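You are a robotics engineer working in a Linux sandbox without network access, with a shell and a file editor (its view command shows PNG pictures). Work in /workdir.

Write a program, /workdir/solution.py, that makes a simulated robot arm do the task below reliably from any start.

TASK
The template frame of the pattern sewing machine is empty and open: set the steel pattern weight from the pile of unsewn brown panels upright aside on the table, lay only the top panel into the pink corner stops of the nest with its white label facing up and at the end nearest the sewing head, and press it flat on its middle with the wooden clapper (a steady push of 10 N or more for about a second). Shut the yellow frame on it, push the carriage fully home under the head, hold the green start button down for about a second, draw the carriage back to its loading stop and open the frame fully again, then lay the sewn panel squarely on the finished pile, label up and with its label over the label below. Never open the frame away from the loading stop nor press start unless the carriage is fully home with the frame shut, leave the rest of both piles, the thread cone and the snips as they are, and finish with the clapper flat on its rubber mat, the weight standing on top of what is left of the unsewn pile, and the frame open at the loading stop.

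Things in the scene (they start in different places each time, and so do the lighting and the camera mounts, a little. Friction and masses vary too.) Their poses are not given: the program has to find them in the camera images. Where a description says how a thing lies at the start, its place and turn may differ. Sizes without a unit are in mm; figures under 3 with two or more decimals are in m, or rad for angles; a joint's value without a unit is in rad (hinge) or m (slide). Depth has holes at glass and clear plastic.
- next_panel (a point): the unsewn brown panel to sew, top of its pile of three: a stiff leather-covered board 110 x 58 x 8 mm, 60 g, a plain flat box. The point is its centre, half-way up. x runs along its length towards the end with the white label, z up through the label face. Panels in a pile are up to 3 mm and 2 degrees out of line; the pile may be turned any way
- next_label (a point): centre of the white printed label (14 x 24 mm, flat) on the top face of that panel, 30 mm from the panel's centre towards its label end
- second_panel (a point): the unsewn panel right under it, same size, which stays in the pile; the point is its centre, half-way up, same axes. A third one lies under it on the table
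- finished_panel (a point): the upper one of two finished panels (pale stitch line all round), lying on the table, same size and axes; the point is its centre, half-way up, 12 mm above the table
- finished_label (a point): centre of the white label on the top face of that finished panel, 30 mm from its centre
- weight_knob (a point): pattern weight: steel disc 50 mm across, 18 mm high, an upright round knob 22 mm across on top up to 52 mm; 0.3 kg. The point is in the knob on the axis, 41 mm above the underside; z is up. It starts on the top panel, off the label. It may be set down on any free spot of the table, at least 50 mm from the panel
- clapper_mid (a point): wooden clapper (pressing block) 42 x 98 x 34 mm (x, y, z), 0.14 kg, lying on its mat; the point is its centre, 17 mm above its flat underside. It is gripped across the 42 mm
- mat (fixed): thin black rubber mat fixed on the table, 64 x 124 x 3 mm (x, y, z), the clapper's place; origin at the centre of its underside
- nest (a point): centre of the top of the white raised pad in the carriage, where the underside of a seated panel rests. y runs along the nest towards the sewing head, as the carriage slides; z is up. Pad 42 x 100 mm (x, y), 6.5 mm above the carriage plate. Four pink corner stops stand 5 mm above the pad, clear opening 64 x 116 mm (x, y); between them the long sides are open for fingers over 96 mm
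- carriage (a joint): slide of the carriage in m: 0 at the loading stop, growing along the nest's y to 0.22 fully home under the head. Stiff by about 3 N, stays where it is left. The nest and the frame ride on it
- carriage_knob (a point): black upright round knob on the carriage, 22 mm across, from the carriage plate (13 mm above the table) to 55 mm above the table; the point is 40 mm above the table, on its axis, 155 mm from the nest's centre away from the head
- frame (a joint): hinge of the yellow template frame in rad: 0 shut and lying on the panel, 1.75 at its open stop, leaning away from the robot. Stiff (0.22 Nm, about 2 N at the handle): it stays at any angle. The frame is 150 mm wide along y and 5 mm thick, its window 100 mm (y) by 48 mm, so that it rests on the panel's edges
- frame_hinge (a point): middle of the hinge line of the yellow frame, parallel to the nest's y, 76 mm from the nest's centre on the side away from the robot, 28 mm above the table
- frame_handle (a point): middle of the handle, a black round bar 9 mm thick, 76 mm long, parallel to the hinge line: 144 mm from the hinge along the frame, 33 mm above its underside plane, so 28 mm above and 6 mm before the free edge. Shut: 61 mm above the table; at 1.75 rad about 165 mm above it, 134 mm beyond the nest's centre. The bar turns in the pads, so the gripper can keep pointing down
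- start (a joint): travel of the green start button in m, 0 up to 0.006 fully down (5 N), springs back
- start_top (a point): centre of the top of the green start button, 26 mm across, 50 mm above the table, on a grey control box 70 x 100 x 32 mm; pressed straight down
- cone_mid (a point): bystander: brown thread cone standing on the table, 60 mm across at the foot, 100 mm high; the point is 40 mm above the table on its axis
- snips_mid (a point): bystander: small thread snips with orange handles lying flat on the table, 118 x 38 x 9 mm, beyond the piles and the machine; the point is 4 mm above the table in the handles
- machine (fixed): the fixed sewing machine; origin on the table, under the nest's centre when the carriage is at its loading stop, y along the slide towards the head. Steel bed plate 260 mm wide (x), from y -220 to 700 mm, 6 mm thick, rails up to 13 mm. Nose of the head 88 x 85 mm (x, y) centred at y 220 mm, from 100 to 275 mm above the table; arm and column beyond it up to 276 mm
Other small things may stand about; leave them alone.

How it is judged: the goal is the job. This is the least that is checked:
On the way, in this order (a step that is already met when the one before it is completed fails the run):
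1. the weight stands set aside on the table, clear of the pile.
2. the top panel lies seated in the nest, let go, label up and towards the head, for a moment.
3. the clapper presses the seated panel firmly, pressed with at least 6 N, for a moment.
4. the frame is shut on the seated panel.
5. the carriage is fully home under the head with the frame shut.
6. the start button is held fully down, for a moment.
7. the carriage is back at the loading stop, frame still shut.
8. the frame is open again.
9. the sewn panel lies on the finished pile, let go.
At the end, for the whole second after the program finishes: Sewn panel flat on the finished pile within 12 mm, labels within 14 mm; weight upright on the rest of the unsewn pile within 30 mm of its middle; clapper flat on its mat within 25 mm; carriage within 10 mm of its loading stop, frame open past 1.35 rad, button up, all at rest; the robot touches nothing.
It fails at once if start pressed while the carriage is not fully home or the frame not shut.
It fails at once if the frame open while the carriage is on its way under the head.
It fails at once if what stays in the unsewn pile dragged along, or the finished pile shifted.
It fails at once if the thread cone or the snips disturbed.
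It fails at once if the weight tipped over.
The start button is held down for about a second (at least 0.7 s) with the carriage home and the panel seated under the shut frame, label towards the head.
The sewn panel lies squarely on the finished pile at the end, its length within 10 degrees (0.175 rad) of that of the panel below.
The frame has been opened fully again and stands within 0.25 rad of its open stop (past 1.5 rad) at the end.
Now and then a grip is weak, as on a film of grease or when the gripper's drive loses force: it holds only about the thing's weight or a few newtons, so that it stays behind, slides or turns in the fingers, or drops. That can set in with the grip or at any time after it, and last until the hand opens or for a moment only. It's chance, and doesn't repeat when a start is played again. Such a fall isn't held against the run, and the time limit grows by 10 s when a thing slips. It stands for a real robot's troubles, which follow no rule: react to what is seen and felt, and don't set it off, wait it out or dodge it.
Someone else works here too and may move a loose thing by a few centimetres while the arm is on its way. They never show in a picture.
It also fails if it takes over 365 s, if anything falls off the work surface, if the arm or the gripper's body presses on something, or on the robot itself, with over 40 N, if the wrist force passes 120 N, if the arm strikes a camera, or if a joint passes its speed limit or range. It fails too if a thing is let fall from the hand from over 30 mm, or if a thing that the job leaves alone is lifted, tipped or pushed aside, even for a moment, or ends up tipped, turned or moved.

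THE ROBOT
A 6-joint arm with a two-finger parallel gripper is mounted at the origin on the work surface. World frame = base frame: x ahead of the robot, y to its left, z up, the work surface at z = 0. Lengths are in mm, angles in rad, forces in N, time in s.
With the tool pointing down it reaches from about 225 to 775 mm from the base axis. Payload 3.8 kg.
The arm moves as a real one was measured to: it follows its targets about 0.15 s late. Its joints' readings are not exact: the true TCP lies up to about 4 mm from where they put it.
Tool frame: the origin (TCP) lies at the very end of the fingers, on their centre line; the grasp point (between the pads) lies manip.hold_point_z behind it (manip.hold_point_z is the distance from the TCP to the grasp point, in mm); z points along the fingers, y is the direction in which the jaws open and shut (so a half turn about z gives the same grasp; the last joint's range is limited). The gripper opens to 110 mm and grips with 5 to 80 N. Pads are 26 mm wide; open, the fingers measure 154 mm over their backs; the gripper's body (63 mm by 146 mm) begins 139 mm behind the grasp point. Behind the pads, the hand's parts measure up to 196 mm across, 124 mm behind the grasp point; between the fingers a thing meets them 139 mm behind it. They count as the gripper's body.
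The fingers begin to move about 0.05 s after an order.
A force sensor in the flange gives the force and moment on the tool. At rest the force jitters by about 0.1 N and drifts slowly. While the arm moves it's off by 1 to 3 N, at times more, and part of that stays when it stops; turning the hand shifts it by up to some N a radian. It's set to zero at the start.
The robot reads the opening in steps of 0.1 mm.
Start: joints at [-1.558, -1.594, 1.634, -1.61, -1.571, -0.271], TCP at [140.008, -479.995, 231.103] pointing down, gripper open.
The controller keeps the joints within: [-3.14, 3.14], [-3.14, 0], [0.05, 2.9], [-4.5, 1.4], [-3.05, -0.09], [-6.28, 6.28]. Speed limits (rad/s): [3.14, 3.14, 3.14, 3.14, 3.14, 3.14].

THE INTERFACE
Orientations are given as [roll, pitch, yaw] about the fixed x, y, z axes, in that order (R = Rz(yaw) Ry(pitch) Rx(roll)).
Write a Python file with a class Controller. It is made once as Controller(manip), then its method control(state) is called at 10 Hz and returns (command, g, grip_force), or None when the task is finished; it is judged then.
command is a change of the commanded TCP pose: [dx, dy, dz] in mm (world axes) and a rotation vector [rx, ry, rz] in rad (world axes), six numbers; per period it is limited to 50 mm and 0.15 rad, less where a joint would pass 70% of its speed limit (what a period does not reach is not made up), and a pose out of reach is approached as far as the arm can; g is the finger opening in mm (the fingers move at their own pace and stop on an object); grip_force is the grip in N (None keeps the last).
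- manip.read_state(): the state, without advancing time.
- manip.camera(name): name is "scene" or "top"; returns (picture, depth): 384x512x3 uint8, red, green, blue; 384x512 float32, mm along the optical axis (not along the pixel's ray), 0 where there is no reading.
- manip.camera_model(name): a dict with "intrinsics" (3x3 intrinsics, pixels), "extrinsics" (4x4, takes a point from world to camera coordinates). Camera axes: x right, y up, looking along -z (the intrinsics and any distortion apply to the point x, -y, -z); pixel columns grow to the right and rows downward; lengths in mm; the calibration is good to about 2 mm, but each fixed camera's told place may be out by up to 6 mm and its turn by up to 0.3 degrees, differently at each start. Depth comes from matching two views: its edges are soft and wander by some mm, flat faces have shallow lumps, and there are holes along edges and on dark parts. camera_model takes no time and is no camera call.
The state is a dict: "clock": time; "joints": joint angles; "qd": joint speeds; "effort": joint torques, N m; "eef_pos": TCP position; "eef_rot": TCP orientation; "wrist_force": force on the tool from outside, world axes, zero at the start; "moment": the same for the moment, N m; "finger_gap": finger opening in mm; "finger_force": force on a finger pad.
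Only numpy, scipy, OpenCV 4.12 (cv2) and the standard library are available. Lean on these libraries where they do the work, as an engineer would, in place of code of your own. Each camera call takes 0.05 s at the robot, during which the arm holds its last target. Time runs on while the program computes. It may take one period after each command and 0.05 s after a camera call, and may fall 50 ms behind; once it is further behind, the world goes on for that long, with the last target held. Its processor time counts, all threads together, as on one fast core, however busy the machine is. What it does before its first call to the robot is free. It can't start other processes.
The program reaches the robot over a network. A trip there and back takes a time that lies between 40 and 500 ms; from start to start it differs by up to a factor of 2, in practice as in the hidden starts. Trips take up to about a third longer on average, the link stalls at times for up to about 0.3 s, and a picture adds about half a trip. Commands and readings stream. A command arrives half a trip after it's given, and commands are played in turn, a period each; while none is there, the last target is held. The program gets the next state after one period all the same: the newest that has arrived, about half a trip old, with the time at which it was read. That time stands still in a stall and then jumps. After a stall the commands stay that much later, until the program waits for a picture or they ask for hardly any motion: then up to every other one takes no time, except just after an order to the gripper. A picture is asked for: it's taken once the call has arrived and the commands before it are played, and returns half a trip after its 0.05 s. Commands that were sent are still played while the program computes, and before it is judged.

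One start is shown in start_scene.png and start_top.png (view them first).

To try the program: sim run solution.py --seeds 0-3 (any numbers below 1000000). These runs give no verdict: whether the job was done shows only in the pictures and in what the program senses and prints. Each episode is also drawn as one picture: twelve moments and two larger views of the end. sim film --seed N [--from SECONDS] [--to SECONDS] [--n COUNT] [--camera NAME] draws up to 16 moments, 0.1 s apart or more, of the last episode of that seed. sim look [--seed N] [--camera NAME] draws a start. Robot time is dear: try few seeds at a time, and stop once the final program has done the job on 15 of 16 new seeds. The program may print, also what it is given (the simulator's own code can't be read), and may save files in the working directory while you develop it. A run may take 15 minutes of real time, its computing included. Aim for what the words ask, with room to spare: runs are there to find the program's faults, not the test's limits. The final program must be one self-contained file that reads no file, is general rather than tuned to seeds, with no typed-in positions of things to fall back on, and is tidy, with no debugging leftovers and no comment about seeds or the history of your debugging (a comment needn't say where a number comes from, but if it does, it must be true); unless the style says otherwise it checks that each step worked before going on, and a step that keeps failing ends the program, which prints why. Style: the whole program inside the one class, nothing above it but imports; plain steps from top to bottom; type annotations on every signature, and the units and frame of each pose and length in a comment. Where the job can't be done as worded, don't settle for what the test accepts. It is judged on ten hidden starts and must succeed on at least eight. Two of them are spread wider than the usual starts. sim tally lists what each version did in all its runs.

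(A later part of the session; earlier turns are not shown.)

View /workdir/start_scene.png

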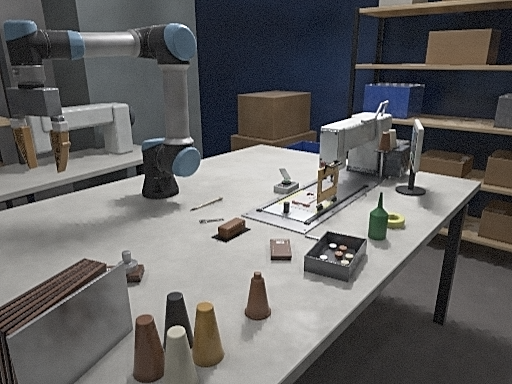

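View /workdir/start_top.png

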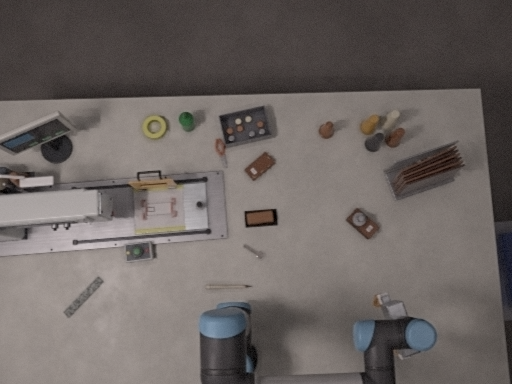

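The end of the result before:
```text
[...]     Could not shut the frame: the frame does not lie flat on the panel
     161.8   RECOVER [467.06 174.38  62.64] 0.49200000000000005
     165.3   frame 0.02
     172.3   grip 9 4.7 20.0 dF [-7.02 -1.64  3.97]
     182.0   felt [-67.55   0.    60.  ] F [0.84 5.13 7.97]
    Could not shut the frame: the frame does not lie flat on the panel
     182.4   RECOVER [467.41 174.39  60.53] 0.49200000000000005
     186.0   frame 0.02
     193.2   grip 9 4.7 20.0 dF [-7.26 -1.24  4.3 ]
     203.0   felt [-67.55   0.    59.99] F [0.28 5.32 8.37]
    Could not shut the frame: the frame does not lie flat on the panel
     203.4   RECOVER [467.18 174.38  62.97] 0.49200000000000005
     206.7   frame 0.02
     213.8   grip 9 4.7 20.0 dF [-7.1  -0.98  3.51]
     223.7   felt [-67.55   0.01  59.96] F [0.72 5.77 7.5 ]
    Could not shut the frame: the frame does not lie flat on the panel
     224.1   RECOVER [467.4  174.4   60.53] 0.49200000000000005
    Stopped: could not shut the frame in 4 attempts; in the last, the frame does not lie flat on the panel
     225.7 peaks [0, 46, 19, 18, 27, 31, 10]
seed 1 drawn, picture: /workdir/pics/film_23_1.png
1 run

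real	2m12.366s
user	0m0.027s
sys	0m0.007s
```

```bash
cd /workdir; cat > tr.py <<'E'
import pickle,sys,numpy as np
np.set_printoptions(precision=2,suppress=True,linewidth=200)
r=pickle.load(open(f'runs/{sys.argv[1]}.pkl','rb'));m=r['machine'];c,s=np.cos(m[2]),np.sin(m[2]);R=np.array([[c,-s,0],[s,c,0],[0,0,1]])
for w in sys.argv[2:]:
    a,b,*k=map(float,w.split(':'));print('--',w)
    for n,st,t,o,g in [x for x in r['ticks'] if a<=x[1]['clock']<=b][::int(k[0]) if k else 1]:
        print('%.1f'%st['clock'],(t[:3]-[*m[:2],0])@R,(st['eef_pos']-o-[*m[:2],0])@R,(st['wrist_force']@R).round(1),'%.0f %.1f %.1f'%(g,st['finger_gap'],st['finger_force']))
E
python3 tr.py 510617 10.6:12 59.6:61 72.6:74.1 88:89.6 99:100.4 109:110.4 148:161.5:2 121.5:127:2
```

View /workdir/pics/film_23_1.png

```text
-- 10.6:12
10.7 [ 0.1  24.64 22.  ] [ 0.1  24.64 24.45] [-0.2  0.2  0.4] 0 0.5 0.0
10.8 [ 0.1  24.64 21.5 ] [ 0.09 24.64 23.86] [0.  0.2 0.2] 0 0.5 0.0
10.9 [ 0.1  24.64 21.  ] [ 0.1  24.64 23.36] [ 0.5 -0.3  0.4] 0 0.5 0.0
11.0 [ 0.1  24.64 20.5 ] [ 0.1  24.64 22.86] [-0.1  0.   0.3] 0 0.5 0.0
11.1 [ 0.1  24.64 20.  ] [ 0.1  24.64 22.36] [-0.3  0.4  0.6] 0 0.5 0.0
11.2 [ 0.1  24.64 19.5 ] [ 0.09 24.64 21.89] [-0.1 -0.1  0.2] 0 0.5 0.0
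11.3 [ 0.1  24.64 19.  ] [ 0.1  24.64 21.49] [-0.2 -0.3  0.2] 0 0.5 0.0
11.4 [ 0.1  24.64 18.5 ] [ 0.11 24.64 20.92] [ 0.2 -0.2  1.4] 0 0.5 0.6
11.5 [ 0.1  24.64 18.5 ] [ 0.21 24.65 20.57] [-1.9 -0.7  6.1] 0 0.5 2.8
11.6 [ 0.1  24.64 18.5 ] [ 0.3  24.65 20.31] [-3.2 -0.7 10.2] 0 0.5 5.0
11.7 [ 0.1  24.64 18.5 ] [ 0.39 24.67 20.07] [-5.6 -1.2 14.4] 0 0.5 7.3
11.8 [ 0.1  24.64 18.5 ] [ 0.47 24.67 19.85] [-7.5 -1.2 18.7] 0 0.5 9.5
11.9 [ 0.1  24.64 18.5 ] [ 0.51 24.68 19.77] [-8.4 -1.3 20.7] 0 0.5 10.4
12.0 [ 0.1  24.64 22.63] [ 0.53 24.68 18.35] [-8.5 -1.5 21. ] 0 0.5 10.6
-- 59.6:61
59.6 [  -6.98 -496.12   25.81] [  -6.98 -496.11   28.12] [-0.1  0.   0.2] 0 0.5 0.0
59.7 [  -6.98 -496.12   25.31] [  -6.99 -496.12   27.66] [-0.2 -0.1  0.2] 0 0.5 0.0
59.8 [  -6.98 -496.12   24.81] [  -6.99 -496.12   27.16] [-0.7 -0.2  0.2] 0 0.5 0.0
59.9 [  -6.98 -496.12   24.31] [  -6.99 -496.11   26.62] [-0.  -0.5 -0. ] 0 0.5 0.0
60.0 [  -6.98 -496.12   23.81] [  -6.99 -496.12   26.21] [-0.5 -0.2  0.2] 0 0.5 0.0
60.1 [  -6.98 -496.12   23.31] [  -6.99 -496.11   25.62] [-1.2 -0.3 -0.2] 0 0.5 0.0
60.2 [  -6.98 -496.12   22.81] [  -6.99 -496.12   25.13] [-1.1 -0.4  0. ] 0 0.5 0.0
60.3 [  -6.98 -496.12   22.31] [  -6.99 -496.12   24.63] [-0.9 -0.7 -0.4] 0 0.5 0.0
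60.4 [  -6.98 -496.12   21.81] [  -6.96 -496.15   24.19] [-1.3 -0.1  2.1] 0 0.5 1.0
60.5 [  -6.98 -496.12   21.81] [  -6.89 -496.22   23.92] [-2.4  0.3  5.5] 0 0.5 2.6
60.6 [  -6.98 -496.12   21.81] [  -6.78 -496.31   23.7 ] [-2.9  1.1  8.2] 0 0.5 4.2
60.7 [  -6.98 -496.12   21.81] [  -6.67 -496.42   23.49] [-3.   1.7 11.9] 0 0.5 5.8
60.8 [  -6.98 -496.12   21.81] [  -6.57 -496.5    23.33] [-3.8  2.1 14.3] 0 0.5 7.2
60.9 [  -6.98 -496.12   21.81] [  -6.5  -496.58   23.25] [-3.9  2.9 15.4] 0 0.5 7.8
-- 72.6:74.1
72.6 [  -8.66 -495.83   25.17] [  -8.66 -495.83   27.53] [-0.4 -0.5  1. ] 0 0.5 0.0
72.7 [  -8.66 -495.83   24.67] [  -8.66 -495.83   27.04] [-0.2 -0.   0.9] 0 0.5 0.0
72.8 [  -8.66 -495.83   24.17] [  -8.66 -495.82   26.57] [-0.5 -0.1  0.8] 0 0.5 0.0
72.9 [  -8.66 -495.83   23.67] [  -8.66 -495.82   26.07] [-0.8  0.   0.9] 0 0.5 0.0
73.0 [  -8.66 -495.83   23.17] [  -8.66 -495.83   25.61] [-0.3 -0.3  0.8] 0 0.5 0.0
73.1 [  -8.66 -495.83   22.67] [  -8.66 -495.82   25.03] [-1.  -0.3  0.9] 0 0.5 0.0
73.2 [  -8.66 -495.83   22.17] [  -8.66 -495.83   24.53] [-0.7 -0.1  0.7] 0 0.5 0.0
73.3 [  -8.66 -495.83   21.67] [  -8.65 -495.84   24.21] [-0.9 -0.1  1.2] 0 0.5 0.4
73.4 [  -8.66 -495.83   21.17] [  -8.58 -495.9    23.79] [-0.9  0.   3.4] 0 0.5 1.4
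73.5 [  -8.66 -495.83   20.67] [  -8.51 -495.96   23.39] [-1.5  0.7  4.9] 0 0.5 2.5
73.6 [  -8.66 -495.83   20.67] [  -8.46 -496.03   23.05] [-2.3  1.3  7.2] 0 0.5 3.4
73.7 [  -8.66 -495.83   20.67] [  -8.43 -496.05   22.89] [-1.7  1.2  8.1] 0 0.5 3.9
73.8 [  -8.66 -495.83   20.67] [  -8.34 -496.13   22.39] [-2.3  1.6 10.9] 0 0.5 5.5
73.9 [  -8.66 -495.83   20.67] [  -8.3  -496.18   22.07] [-3.1  2.  13.2] 0 0.5 6.5
74.0 [  -8.66 -495.83   20.67] [  -8.24 -496.21   21.96] [-3.1  2.6 14.1] 0 0.5 6.9
-- 88:89.6
88.0 [ 0.  0. 21.] [-0.    0.03 22.87] [-0.9  0.6  0.8] 38 53.4 30.0
88.1 [ 0.   0.  20.6] [ 0.03  0.03 22.53] [-1.7  0.1  3.5] 38 53.4 30.0
88.2 [ 0.   0.  20.6] [ 0.12  0.02 22.4 ] [-1.9  0.4  5.4] 38 53.4 30.0
88.3 [ 0.   0.  20.6] [ 0.03  0.13 21.79] [-0.1  1.4 -0.3] 38 53.4 30.0
88.4 [ 0.   0.  20.6] [-0.04  0.16 21.22] [-0.4  0.7 -0.1] 38 53.4 30.0
88.5 [ 0.   0.  20.6] [-0.06  0.16 20.82] [-0.7  1.2  0.1] 38 53.4 30.0
88.6 [ 0.   0.  20.2] [-0.06  0.16 20.63] [-0.5  1.2  0.3] 38 53.4 30.0
88.7 [ 0.   0.  19.8] [-0.06  0.15 20.57] [-0.4  1.2  0.5] 38 53.4 30.0
88.8 [ 0.   0.  19.4] [-0.05  0.16 20.57] [-0.4  1.4  0.3] 38 53.4 30.0
88.9 [ 0.  0. 19.] [-0.05  0.15 20.56] [-0.5  1.4  0.3] 38 53.4 30.0
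89.0 [ 0.   0.  18.6] [-0.01  0.15 20.38] [-0.8  1.4  1.9] 38 53.4 30.0
89.1 [ 0.   0.  18.6] [ 0.07  0.14 20.23] [-1.9  1.3  5. ] 38 53.4 30.0
89.2 [ 0.   0.  18.6] [ 0.25  0.15 20.07] [-3.1  0.8  8.9] 38 53.5 30.0
89.3 [ 0.   0.  18.6] [ 0.37  0.15 19.95] [-3.3  0.6 11.8] 38 53.5 30.0
89.4 [ 0.   0.  18.6] [ 0.54  0.14 19.79] [-4.2  1.  15.6] 38 53.5 30.0
89.5 [ 0.   0.  18.6] [ 0.63  0.14 19.74] [-4.4  0.9 16.5] 38 53.6 30.0
-- 99:100.4
99.1 [ 0.06 -2.11 27.77] [ 0.06 -2.11 30.17] [-0.2 -0.   0.4] 0 0.5 0.0
99.2 [ 0.06 -2.11 27.27] [ 0.06 -2.11 29.58] [-0.  -0.3  0.6] 0 0.5 0.0
99.3 [ 0.06 -2.11 26.77] [ 0.06 -2.11 29.08] [-0.5 -0.1  0.6] 0 0.5 0.0
99.4 [ 0.06 -2.11 26.27] [ 0.06 -2.11 28.59] [-0.3 -0.2  0.5] 0 0.5 0.0
99.5 [ 0.06 -2.11 25.77] [ 0.06 -2.11 28.09] [-0.1 -0.4  0. ] 0 0.5 0.0
99.6 [ 0.06 -2.11 25.27] [ 0.06 -2.11 27.67] [-0.  -0.7 -0. ] 0 0.5 0.0
99.7 [ 0.06 -2.11 24.77] [ 0.13 -2.11 27.21] [-0.6 -0.4  1.6] 0 0.5 1.0
99.8 [ 0.06 -2.11 24.27] [ 0.2  -2.11 26.83] [-1.  -0.2  4.3] 0 0.5 2.0
99.9 [ 0.06 -2.11 24.27] [ 0.3  -2.11 26.48] [-1.5 -0.9  6.1] 0 0.5 3.0
100.0 [ 0.06 -2.11 24.27] [ 0.4 -2.1 26.1] [-2.  -0.5  8.3] 0 0.5 4.1
100.1 [ 0.06 -2.11 24.27] [ 0.47 -2.1  25.74] [-2.7 -0.5 10.9] 0 0.5 5.2
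100.2 [ 0.06 -2.11 24.27] [ 0.56 -2.1  25.41] [-3.4 -0.6 13.1] 0 0.5 6.3
100.3 [ 0.06 -2.11 24.27] [ 0.59 -2.09 25.27] [-4.1 -0.4 13.8] 0 0.5 6.7
100.4 [ 0.06 -2.11 29.12] [ 0.61 -2.1  25.24] [-3.8  0.2 14.1] 0 0.5 6.8
-- 109:110.4
109.0 [ -83.21 -336.26   37.45] [ -83.22 -336.27   39.76] [-2.1 -0.3  0.5] 0 0.5 0.0
109.1 [ -83.21 -336.26   36.95] [ -83.22 -336.26   39.31] [-2.5  0.   0.7] 0 0.5 0.0
109.2 [ -83.21 -336.26   36.45] [ -83.21 -336.26   38.89] [-2.3  0.1  0.7] 0 0.5 0.0
109.3 [ -83.21 -336.26   35.95] [ -83.21 -336.26   38.36] [-2.3 -0.8  0.6] 0 0.5 0.0
109.4 [ -83.21 -336.26   35.45] [ -83.21 -336.26   37.81] [-2.7 -0.6  0.6] 0 0.5 0.0
109.5 [ -83.21 -336.26   34.95] [ -83.22 -336.27   37.34] [-2.5  0.1  0.3] 0 0.5 0.0
109.6 [ -83.21 -336.26   34.45] [ -83.2  -336.27   36.83] [-2.3 -0.1  1. ] 0 0.5 0.5
109.7 [ -83.21 -336.26   33.95] [ -83.13 -336.32   36.43] [-2.6 -0.4  3.4] 0 0.5 1.4
109.8 [ -83.21 -336.26   33.45] [ -83.07 -336.37   36.08] [-3.5 -0.1  5.2] 0 0.5 2.4
109.9 [ -83.21 -336.26   33.45] [ -83.   -336.42   35.7 ] [-3.4  0.1  7.3] 0 0.5 3.4
110.0 [ -83.21 -336.26   33.45] [ -82.93 -336.47   35.31] [-4.3  0.2  9.9] 0 0.5 4.7
110.1 [ -83.21 -336.26   33.45] [ -82.87 -336.52   35.  ] [-4.7  0.7 11.6] 0 0.5 5.7
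110.2 [ -83.21 -336.26   33.45] [ -82.79 -336.58   34.6 ] [-5.5  1.4 14.4] 0 0.5 7.1
110.3 [ -83.21 -336.26   33.45] [ -82.75 -336.61   34.43] [-5.6  1.7 15.8] 0 0.5 7.6
-- 148:161.5:2
148.0 [116.04   0.   157.2 ] [115.92   0.01 157.13] [-1.2 -0.1 -0.1] 0 4.7 20.0
148.2 [115.74  -0.   157.29] [115.92  -0.   157.12] [-1.2 -0.3  0.2] 0 4.7 20.0
148.4 [113.31  -0.   157.94] [115.91   0.02 157.12] [-1.5 -0.4  0.2] 0 4.7 20.0
148.6 [108.48   0.   159.12] [115.84   0.01 157.14] [-0.1 -0.  -1.1] 0 4.7 20.0
148.8 [101.3   -0.   160.55] [114.28  -0.02 157.59] [ 0.6  0.2 -1.3] 0 4.7 20.0
149.0 [ 91.88   0.   161.88] [111.15  -0.03 158.41] [ 0.9 -0.2 -0.8] 0 4.7 20.0
149.2 [ 80.39  -0.   162.67] [104.29  -0.06 159.87] [ 1.8 -0.8 -1. ] 0 4.7 20.0
149.4 [ 67.14   0.   162.47] [ 95.81  -0.1  161.29] [ 1.7 -0.4 -0.2] 0 4.7 20.0
149.6 [ 52.5    0.   160.85] [ 84.73  -0.17 162.4 ] [ 1.9 -1.  -0.2] 0 4.7 20.0
149.8 [ 36.99  -0.   157.49] [ 72.18  -0.24 162.66] [ 2.1 -1.   0.2] 0 4.7 20.0
150.0 [ 21.17   0.   152.18] [ 58.11  -0.3  161.64] [ 2.1 -2.4  0.1] 0 4.7 20.0
150.2 [  5.65  -0.   144.91] [ 42.96  -0.36 159.  ] [ 1.3 -2.8  1.6] 0 4.7 20.0
150.4 [ -9.     0.   135.83] [ 27.3   -0.39 154.51] [ 1.2 -2.9  3.4] 0 4.7 20.0
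150.6 [-22.28   0.   125.3 ] [ 12.31  -0.38 148.23] [ 1.3 -2.6  1.9] 0 4.7 20.0
150.8 [-33.85   0.   113.78] [ -3.33  -0.38 139.44] [ 1.2 -2.5  3.2] 0 4.7 20.0
151.0 [-43.5   -0.   101.86] [-16.56  -0.36 129.82] [ 1.6 -2.4  1.4] 0 4.7 20.0
151.2 [-51.2   -0.    90.13] [-29.34  -0.35 118.17] [ 0.3 -2.4  3.9] 0 4.7 20.0
151.4 [-57.06  -0.    79.19] [-40.03  -0.35 105.89] [ 1.4 -2.8  2.5] 0 4.7 20.0
151.6 [-61.3   -0.    69.53] [-48.06  -0.34  94.56] [ 0.6 -3.   1.6] 0 4.7 20.0
151.8 [-64.19   0.    61.6 ] [-54.08  -0.34  84.22] [ 1.8 -3.4  2.3] 0 4.7 20.0
152.0 [-66.01  -0.    55.71] [-59.24  -0.35  73.58] [ 0.8 -2.7  1.8] 0 4.7 20.0
152.2 [-67.    -0.    52.09] [-62.7   -0.34  64.95] [ 0.4 -2.   1.9] 0 4.7 20.0
152.4 [-67.31  -0.    50.87] [-64.97  -0.33  58.24] [ 0.1 -2.4  2.2] 0 4.7 20.0
152.6 [-67.31  -0.    50.87] [-66.29  -0.33  53.73] [ 1.4 -2.3  1.7] 0 4.7 20.0
152.8 [-67.31  -0.    50.87] [-66.91  -0.33  51.5 ] [ 0.7 -1.9  2. ] 0 4.7 20.0
153.0 [-67.31  -0.    50.87] [-67.03  -0.33  51.05] [ 1.  -2.4  0.6] 0 4.7 20.0
153.2 [-67.31  -0.    50.87] [-67.    -0.33  51.06] [ 1.1 -2.6  1.1] 23 4.7 20.0
153.4 [-67.31  -0.    50.87] [-67.05  -0.3   51.03] [ 0.2 -1.1  0.9] 23 7.7 1.4
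153.6 [-67.31  -0.    67.46] [-67.31  -0.    50.88] [-0.1 -0.1  0.7] 23 22.4 0.0
153.8 [-67.31  -0.    94.29] [-67.38   0.    50.93] [0.2 0.2 0.4] 23 22.6 0.0
154.0 [-67.32  -0.    98.87] [-67.48  -0.01  60.72] [-0.3 -0.2 -0.4] 0 22.6 0.0
154.2 [-67.36  -0.    98.87] [-67.06  -0.    85.19] [-1.2  0.6  0.9] 0 22.6 0.0
154.4 [-67.43  -0.    98.87] [-67.09   0.    97.34] [-0.3  0.2  0.2] 0 3.3 0.0
154.6 [-67.54  -0.    98.87] [-67.31  -0.    98.75] [ 0.2 -0.6  0.1] 0 0.5 0.0
154.8 [-67.66  -0.    98.87] [-67.4    0.    98.86] [ 0.7  0.1 -0.1] 0 0.5 0.0
155.0 [-67.77   0.    98.87] [-67.5    0.    98.87] [1.3 0.9 0.4] 0 0.5 0.0
155.2 [-67.88   0.    98.87] [-67.62   0.01  98.87] [ 2.1  2.5 -0.4] 0 0.5 0.0
155.4 [-67.95   0.    98.87] [-67.74   0.    98.87] [2.2 1.8 0.1] 0 0.5 0.0
155.6 [-67.99   0.    98.87] [-67.84   0.01  98.87] [2.9 4.  0.8] 0 0.5 0.0
155.8 [-68.    0.   93.4] [-67.93  -0.    98.88] [ 2.   4.8 -0.2] 0 0.5 0.0
156.0 [-68.   0.  77.] [-67.98  -0.    98.87] [2.  4.8 0.4] 0 0.5 0.0
156.2 [-68.   0.  77.] [-67.88   0.01  95.96] [2.2 5.  1.4] 0 0.5 0.0
156.4 [-68.   0.  77.] [-68.03   0.    82.27] [ 2.1  5.2 -0.2] 0 0.5 0.0
156.6 [-68.   0.  77.] [-68.07  -0.    77.38] [2.1 5.5 0.2] 0 0.5 0.0
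156.8 [-68.   0.  77.] [-68.01   0.01  77.02] [2.3 5.5 0.4] 0 0.5 0.0
157.0 [-68.    0.   76.5] [-68.  -0.  77.] [2.1 5.3 0.4] 0 0.5 0.0
157.2 [-68.    0.   75.5] [-68.  -0.  77.] [2.2 5.2 0.4] 0 0.5 0.0
157.4 [-68.    0.   74.5] [-67.99   0.01  76.75] [2.2 5.3 0.4] 0 0.5 0.0
157.6 [-68.    0.   73.5] [-68.    -0.    75.85] [2.1 5.5 0.4] 0 0.5 0.0
157.8 [-68.    0.   72.5] [-68.    -0.    74.94] [1.9 5.2 0.2] 0 0.5 0.0
158.0 [-68.    0.   71.5] [-68.    -0.01  73.86] [1.4 4.8 0.1] 0 0.5 0.0
158.2 [-68.    0.   70.5] [-68.01   0.    72.9 ] [ 2.1  4.8 -0.1] 0 0.5 0.0
158.3 [-68.    0.   69.5] [-68.     0.    72.07] [ 2.2  4.8 -0.2] 0 0.5 0.0
158.6 [-68.    0.   68.5] [-67.98  -0.    70.96] [2.2 4.2 0.6] 0 0.5 0.1
158.8 [-68.    0.   67.5] [-67.95  -0.    70.52] [2.2 4.3 0.7] 0 0.5 0.3
159.0 [-68.    0.   66.5] [-67.97  -0.    69.72] [2.3 4.8 0.8] 0 0.5 0.3
159.1 [-68.    0.   65.5] [-67.99   0.01  69.26] [1.2 4.8 1. ] 0 0.5 0.4
159.4 [-68.    0.   64.5] [-68.04   0.01  67.7 ] [1.  5.4 1.7] 0 0.5 0.4
159.6 [-68.    0.   63.5] [-68.07   0.01  66.69] [1.3 5.2 1.4] 0 0.5 0.4
159.8 [-68.    0.   62.5] [-68.09   0.01  65.68] [1.  4.5 1.7] 0 0.5 0.4
160.0 [-68.    0.   61.5] [-68.09   0.01  64.68] [1.  4.8 1.6] 0 0.5 0.4
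160.2 [-68.    0.   60.5] [-68.07   0.01  63.7 ] [0.8 4.9 1.9] 0 0.5 0.8
160.4 [-68.    0.   59.5] [-68.01   0.01  62.79] [0.7 4.2 3.5] 0 0.5 1.5
160.6 [-68.   0.  59.] [-67.93   0.01  61.88] [0.8 4.7 4.7] 0 0.5 2.1
160.8 [-68.   0.  59.] [-67.85   0.01  60.98] [-0.   4.9  6.1] 0 0.5 2.8
161.0 [-68.   0.  59.] [-67.75   0.02  60.09] [0.3 5.1 7.5] 0 0.5 3.4
161.2 [-68.   0.  59.] [-67.71   0.02  59.55] [-0.2  5.3  8. ] 0 0.5 3.8
161.4 [-68.     0.    63.54] [-67.7    0.01  59.47] [0.2 5.1 8.8] 0 0.5 3.8
-- 121.5:127:2
121.6 [ 0.06 -2.11 51.67] [-0.   -2.1  64.82] [-0.2  0.6 -0.3] 22 39.9 29.9
121.8 [ 0.06 -2.11 46.26] [-0.   -2.11 60.76] [-0.2 -0.2 -0.7] 22 39.9 29.9
122.0 [ 0.06 -2.11 45.  ] [-0.03 -2.11 53.91] [-0.4 -0.5 -0.6] 22 39.9 29.9
122.2 [ 0.06 -2.11 44.  ] [-0.09 -2.11 47.77] [-0.3 -0.5 -0.7] 22 39.9 29.9
122.4 [ 0.06 -2.11 43.  ] [-0.06 -2.12 45.37] [-0.4 -0.6 -0.4] 22 39.9 29.9
122.6 [ 0.06 -2.11 42.  ] [-0.05 -2.11 44.27] [-1.   0.  -0.7] 22 39.9 29.9
122.8 [ 0.06 -2.11 41.  ] [-0.05 -2.11 43.22] [-0.   0.2 -0.5] 22 39.9 29.9
123.0 [ 0.06 -2.11 40.  ] [-0.05 -2.11 42.26] [-0.3 -0.3 -0.1] 22 39.9 29.9
123.2 [ 0.06 -2.11 39.  ] [-0.05 -2.1  41.23] [-0.4 -0.1 -0.1] 22 39.9 29.9
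123.4 [ 0.06 -2.11 38.  ] [-0.05 -2.11 40.27] [-0.4  0.  -0.6] 22 39.9 29.9
123.6 [ 0.06 -2.11 37.5 ] [ 0.23 -2.1  39.71] [-2.9 -0.2  9.1] 22 39.9 29.9
123.8 [ 0.06 -2.11 37.5 ] [ 0.59 -2.09 39.46] [-5.2 -0.6 18.6] 22 39.9 29.9
124.0 [ 0.06 -2.11 37.5 ] [ 0.91 -2.08 39.24] [-7.2 -0.4 25. ] 22 39.9 29.9
124.2 [ 0.06 -2.11 38.72] [ 1.01 -2.07 39.23] [-6.1 -0.1 24.3] 22 39.9 29.9
124.4 [ 0.06 -2.11 38.72] [ 1.03 -2.08 39.24] [-5.7 -0.1 23.7] 22 39.9 29.9
124.6 [ 0.06 -2.11 38.72] [ 0.9  -2.08 39.56] [ 0.2  0.2 10. ] 22 39.9 29.9
124.8 [ 0.06 -2.11 38.04] [ 0.91 -2.09 39.58] [1.1 0.6 8.8] 22 39.9 29.9
125.0 [ 0.06 -2.11 38.04] [ 0.92 -2.09 39.58] [1.  0.5 9.8] 22 39.9 29.9
125.2 [ 0.06 -2.11 38.04] [ 0.97 -2.08 39.41] [-2.6  0.  17.3] 22 39.9 29.9
125.4 [ 0.06 -2.11 38.04] [ 0.98 -2.08 39.4 ] [-2.9  0.3 17.7] 22 39.9 29.9
125.6 [ 0.06 -2.11 38.04] [ 0.99 -2.08 39.4 ] [-3.  -0.1 17.6] 22 39.9 29.9
125.8 [ 0.06 -2.11 38.04] [ 0.99 -2.08 39.4 ] [-2.9 -0.2 17.8] 22 39.9 29.9
126.0 [ 0.06 -2.11 38.04] [ 0.99 -2.08 39.4 ] [-2.7  0.1 17.8] 22 39.9 29.9
126.2 [ 0.06 -2.11 38.04] [ 0.98 -2.08 39.39] [-2.9 -0.  18. ] 22 39.9 29.9
126.4 [ 0.06 -2.11 42.45] [ 0.99 -2.08 39.39] [-2.8 -0.2 17.8] 22 39.9 29.9
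126.6 [ 0.06 -2.11 54.26] [ 0.99 -2.09 39.42] [-2.4 -0.1 16.8] 22 39.9 29.9
126.8 [ 0.06 -2.11 69.74] [-0.06 -2.11 40.7 ] [-0.3 -0.5 -2. ] 22 39.9 29.9
127.0 [ 0.06 -2.11 83.96] [-0.09 -2.11 48.83] [-0.5  0.  -1. ] 22 39.9 29.9
```

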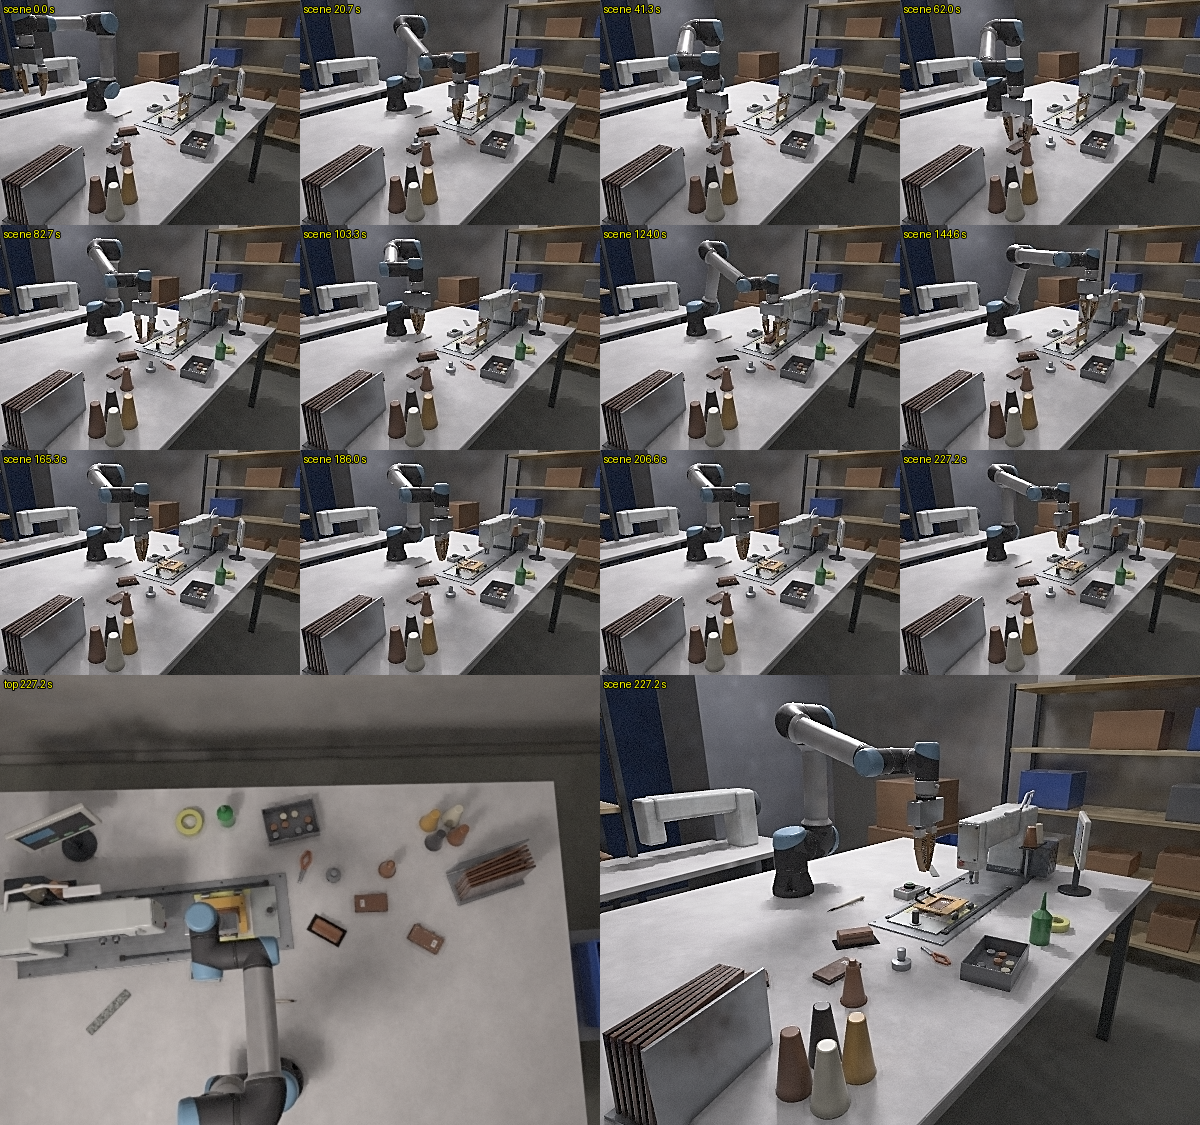

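```bash
cd /workdir; python3 tr.py 510617 85.5:88 112:116:2 134.5:137:2 62.5:65.5:2| cut -c1-110; cat > sh.py <<'E'
import pickle,sys,numpy as np,cv2
r=pickle.load(open(f'runs/{sys.argv[1]}.pkl','rb'))
ts=sorted({round(s[0],1) for s in r['shots']});print(ts)
sel=[min(ts,key=lambda t:abs(t-float(a))) for a in sys.argv[2:]] or ts
S=3 if len(sel)<=6 else 1.5;W=2 if len(sel)<=6 else 4
o=[]
for t in sel:
    im=cv2.resize(np.mean([s[2][0] for s in r['shots'] if round(s[0],1)==t and s[1]=='top'],0)[110:300,110:420,::-1]*1.25,None,fx=S,fy=S,interpolation=cv2.INTER_CUBIC).clip(0,255).astype('u1')
    cv2.putText(im,str(t),(5,20),0,.7,(0,255,255),2);o.append(im)
while len(o)%W:o.append(o[0]*0)
cv2.imwrite('a.png',np.vstack([np.hstack(o[i:i+W]) for i in range(0,len(o),W)]))
for t in sel: print(t,[round(x[2][3],2) for x in r['ticks'] if x[1]['clock']>=t][0],end='; ')
E
python3 sh.py 510617 31 53 92 103 139 165
```

View /workdir/a.png

```text
-- 85.5:88
85.5 [ 0.    0.   29.87] [-0.07  0.01 30.93] [-0.3  0.4 -0.2] 38 53.4 30.0
85.6 [ 0.    0.   28.67] [-0.06  0.01 30.94] [-0.2  0.2  0. ] 38 53.4 30.0
85.7 [ 0.    0.   27.33] [-0.05  0.   30.92] [-0.6  0.2 -0. ] 38 53.4 30.0
85.8 [ 0.    0.   26.13] [-0.05  0.   30.75] [-0.6  0.4 -0.1] 38 53.4 30.0
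85.9 [ 0.   0.  25.3] [-0.05  0.   30.26] [-0.5  0.4 -0.3] 38 53.4 30.0
86.0 [ 0.  0. 25.] [-0.04  0.   29.35] [-0.2 -0.3  0.1] 38 53.4 30.0
86.1 [ 0.  0. 25.] [-0.05  0.   28.17] [-0.4 -0.1  0. ] 38 53.4 30.0
86.2 [ 0.  0. 25.] [-0.06  0.   27.13] [-0.3  0.1  0.1] 38 53.4 30.0
86.3 [ 0.  0. 25.] [-0.07  0.   26.06] [-0.5  0.3 -0.2] 38 53.4 30.0
86.4 [ 0.  0. 25.] [-0.08  0.   25.25] [-0.9  0.1  0. ] 38 53.4 30.0
86.5 [ 0.  0. 25.] [-0.07  0.   25.02] [-1.  -0.2 -0.3] 38 53.4 30.0
86.6 [ 0.  0. 25.] [-0.06  0.   24.96] [-1.1 -0.3 -0.4] 38 53.4 30.0
86.7 [ 0.  0. 25.] [-0.05  0.   24.96] [-0.8 -0.3 -0.6] 38 53.4 30.0
86.8 [ 0.  0. 25.] [-0.06  0.   24.94] [-0.9 -0.2 -0.2] 38 53.4 30.0
86.9 [ 0.  0. 25.] [-0.05  0.01 24.95] [-1. -0. -0.] 38 53.4 30.0
87.0 [ 0.  0. 25.] [-0.06  0.   24.94] [-1.1 -0.  -0.2] 38 53.4 30.0
87.1 [ 0.   0.  24.6] [-0.05  0.   24.95] [-1.1 -0.3 -0.3] 38 53.4 30.0
87.2 [ 0.   0.  24.2] [-0.06  0.01 24.94] [-1.2 -0.4 -0.1] 38 53.4 30.0
87.3 [ 0.   0.  23.8] [-0.05  0.01 24.95] [-1.2 -0.  -0.4] 38 53.4 30.0
87.4 [ 0.   0.  23.4] [-0.06  0.01 24.93] [-0.7 -0.6 -0.1] 38 53.4 30.0
87.5 [ 0.  0. 23.] [-0.05  0.   24.75] [-0.7 -0.2  0.2] 38 53.4 30.0
87.6 [ 0.   0.  22.6] [-0.04  0.   24.43] [-0.6  0.1  0.2] 38 53.4 30.0
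87.7 [ 0.   0.  22.2] [-0.01  0.01 24.06] [-0.6  0.3  0.4] 38 53.4 30.0
87.8 [ 0.   0.  21.8] [-0.02  0.01 23.71] [-0.9  0.6  1.2] 38 53.4 30.0
87.9 [ 0.   0.  21.4] [-0.01  0.02 23.25] [-1.2  0.2  1.5] 38 53.4 30.0
-- 112:116:2
112.0 [ -83.21 -336.26   39.25] [ -83.22 -336.25   39.28] [-2.1 -0.1  0.6] 72 72.0 0.0
112.2 [ -83.21 -336.26   37.95] [ -83.22 -336.25   39.25] [-2.1 -0.5  0.8] 72 72.0 0.0
112.4 [ -83.21 -336.26   35.35] [ -83.22 -336.27   39.25] [-2.3 -0.2  0.6] 72 72.0 0.0
112.6 [ -83.21 -336.26   32.75] [ -83.19 -336.27   38.6 ] [-1.8 -0.6  0.8] 72 72.0 0.0
112.8 [ -83.21 -336.26   30.15] [ -83.22 -336.26   36.25] [-2.4 -0.7  0.4] 72 72.0 0.0
113.0 [ -83.21 -336.26   27.55] [ -83.22 -336.27   33.68] [-2.3  0.4  0.8] 72 72.0 0.0
113.2 [ -83.21 -336.26   24.95] [ -83.21 -336.26   31.08] [-2.3  0.4 -0.4] 72 72.0 0.0
113.4 [ -83.21 -336.26   22.35] [ -83.22 -336.26   28.69] [-2.3 -0.3 -0.1] 72 72.0 0.0
113.6 [ -83.21 -336.26   19.75] [ -83.21 -336.26   25.87] [-2.5 -0.5  0.2] 72 72.0 0.0
113.8 [ -83.21 -336.26   17.15] [ -83.21 -336.27   23.28] [-2.5 -0.7  0.1] 72 72.0 0.0
114.0 [ -83.21 -336.26   15.25] [ -83.21 -336.26   20.68] [-2.7 -0.   0.9] 72 72.0 0.0
114.2 [ -83.21 -336.26   15.25] [ -83.22 -336.26   18.06] [-2.8 -0.5  0.9] 72 72.0 0.0
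114.4 [ -83.21 -336.26   15.25] [ -83.23 -336.24   15.96] [-2.5 -0.3  0.6] 72 72.0 0.0
114.6 [ -83.21 -336.26   15.25] [ -83.22 -336.25   15.29] [-2.8 -0.1  0.6] 60 72.0 0.0
114.8 [ -83.21 -336.26   15.25] [ -83.21 -336.25   15.26] [-2.8 -0.5  0.4] 48 69.9 0.0
115.0 [ -83.21 -336.26   15.25] [ -83.21 -336.26   15.26] [-2.5 -0.1  0.5] 36 58.3 0.0
115.2 [ -83.21 -336.26   15.25] [ -83.11 -336.31   15.3 ] [-2.2 -0.4  1.1] 24 46.4 0.1
115.4 [ -83.21 -336.26   15.25] [ -83.16 -336.27   15.26] [-1.7 -0.6  0.2] 22 39.9 29.9
115.6 [ -83.21 -336.26   15.25] [ -83.16 -336.29   15.27] [-1.7 -0.8  0.3] 22 39.9 29.9
115.8 [ -83.21 -336.26   16.21] [ -83.16 -336.27   15.27] [-1.7 -0.4  0.2] 22 39.9 29.9
116.0 [ -83.21 -336.26   23.49] [ -83.15 -336.27   15.27] [-1.6 -0.6  0.4] 22 39.9 29.9
-- 134.5:137:2
134.6 [ -81.99 -337.08   18.8 ] [ -82.08 -337.01   20.45] [-2.7 -0.1 -0.8] 22 39.9 29.9
134.8 [ -81.99 -337.08   18.  ] [ -82.08 -337.     19.69] [-2.7  0.  -0.8] 22 39.9 29.9
135.0 [ -81.99 -337.08   17.2 ] [ -82.07 -337.02   18.94] [-2.6 -0.1 -0.8] 22 39.9 29.9
135.2 [ -81.99 -337.08   16.4 ] [ -82.08 -337.01   18.13] [-3.5 -0.6 -1. ] 22 39.9 29.9
135.4 [ -81.99 -337.08   15.6 ] [ -82.08 -337.02   17.35] [-3.  -0.4 -1.4] 22 39.9 29.9
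135.6 [ -81.99 -337.08   14.8 ] [ -82.08 -337.01   16.54] [-2.7 -0.5 -0.4] 22 39.9 29.9
135.8 [ -81.99 -337.08   14.  ] [ -82.08 -337.01   15.75] [-2.5 -0.4 -0.8] 22 39.9 29.9
136.0 [ -81.99 -337.08   13.6 ] [ -82.06 -337.03   15.07] [-5.8  1.4  6.6] 22 39.9 29.9
136.2 [ -81.99 -337.08   13.6 ] [ -81.99 -337.09   14.82] [-10.3   5.2  18.1] 22 39.9 29.9
136.4 [ -81.99 -337.08   13.6 ] [ -81.93 -337.14   14.64] [-13.1   7.2  25.9] 22 39.9 29.9
136.6 [ -81.99 -337.08   15.97] [ -81.94 -337.14   14.62] [-13.6   7.   26.7] 22 39.9 29.9
136.8 [ -81.99 -337.08   15.97] [ -81.93 -337.14   14.62] [-13.4   7.1  26.7] 56 39.9 29.9
137.0 [ -81.99 -337.08   15.97] [ -82.06 -337.02   15.13] [-4.5  1.5  4.6] 56 41.5 5.6
-- 62.5:65.5:2
62.5 [  -6.98 -496.12   28.13] [  -7.01 -496.09   28.5 ] [-0.6 -0.6 -0.1] 88 87.9 0.0
62.7 [  -6.98 -496.12   28.13] [  -6.99 -496.11   28.15] [-0.2 -0.7  0.3] 88 87.9 0.0
62.9 [  -6.98 -496.12   26.83] [  -6.99 -496.12   28.12] [-0.4 -0.4  0.1] 88 87.9 0.0
63.1 [  -6.98 -496.12   24.23] [  -6.99 -496.12   28.13] [-0.4 -0.7  0. ] 88 87.9 0.0
63.3 [  -6.98 -496.12   21.63] [  -6.96 -496.13   27.42] [ 0.1 -1.1  0.5] 88 87.9 0.0
63.5 [  -6.98 -496.12   19.03] [  -6.98 -496.12   25.25] [-0.8 -0.6  0.1] 88 87.9 0.0
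63.7 [  -6.98 -496.12   18.63] [  -6.99 -496.12   22.77] [-0.8 -0.5  0.6] 88 87.9 0.0
63.9 [  -6.98 -496.12   18.63] [  -6.99 -496.11   19.88] [-0.6  0.6  0.6] 88 87.9 0.0
64.1 [  -6.98 -496.12   18.63] [  -7.   -496.1    18.77] [-0.4 -0.4  0.2] 82 87.9 0.0
64.3 [  -6.98 -496.12   18.63] [  -6.99 -496.12   18.63] [-0.5 -0.5  0.4] 70 87.9 0.0
64.5 [  -6.98 -496.12   18.63] [  -6.98 -496.12   18.63] [-0.5 -0.7  0.8] 58 82.0 0.0
64.7 [  -6.98 -496.12   18.63] [  -6.98 -496.12   18.63] [-0.7 -0.6  0.7] 46 68.4 0.0
64.9 [  -6.98 -496.12   18.63] [  -6.97 -496.12   18.63] [-0.2  0.   0.3] 38 56.3 6.1
65.1 [  -6.98 -496.12   18.63] [  -6.98 -496.12   18.62] [-0.2 -0.8  0.6] 38 54.1 16.7
65.3 [  -6.98 -496.12   18.63] [  -6.99 -496.12   18.62] [-0.6 -0.3  0.6] 38 56.5 5.0
[0.0, 31.7, 53.9, 55.6, 67.9, 92.8, 103.8, 139.0, 141.2, 165.3, 186.0, 206.7]
31.7 1.66; 53.9 1.66; 92.8 1.66; 103.8 1.61; 139.0 1.04; 165.3 3.22;
```

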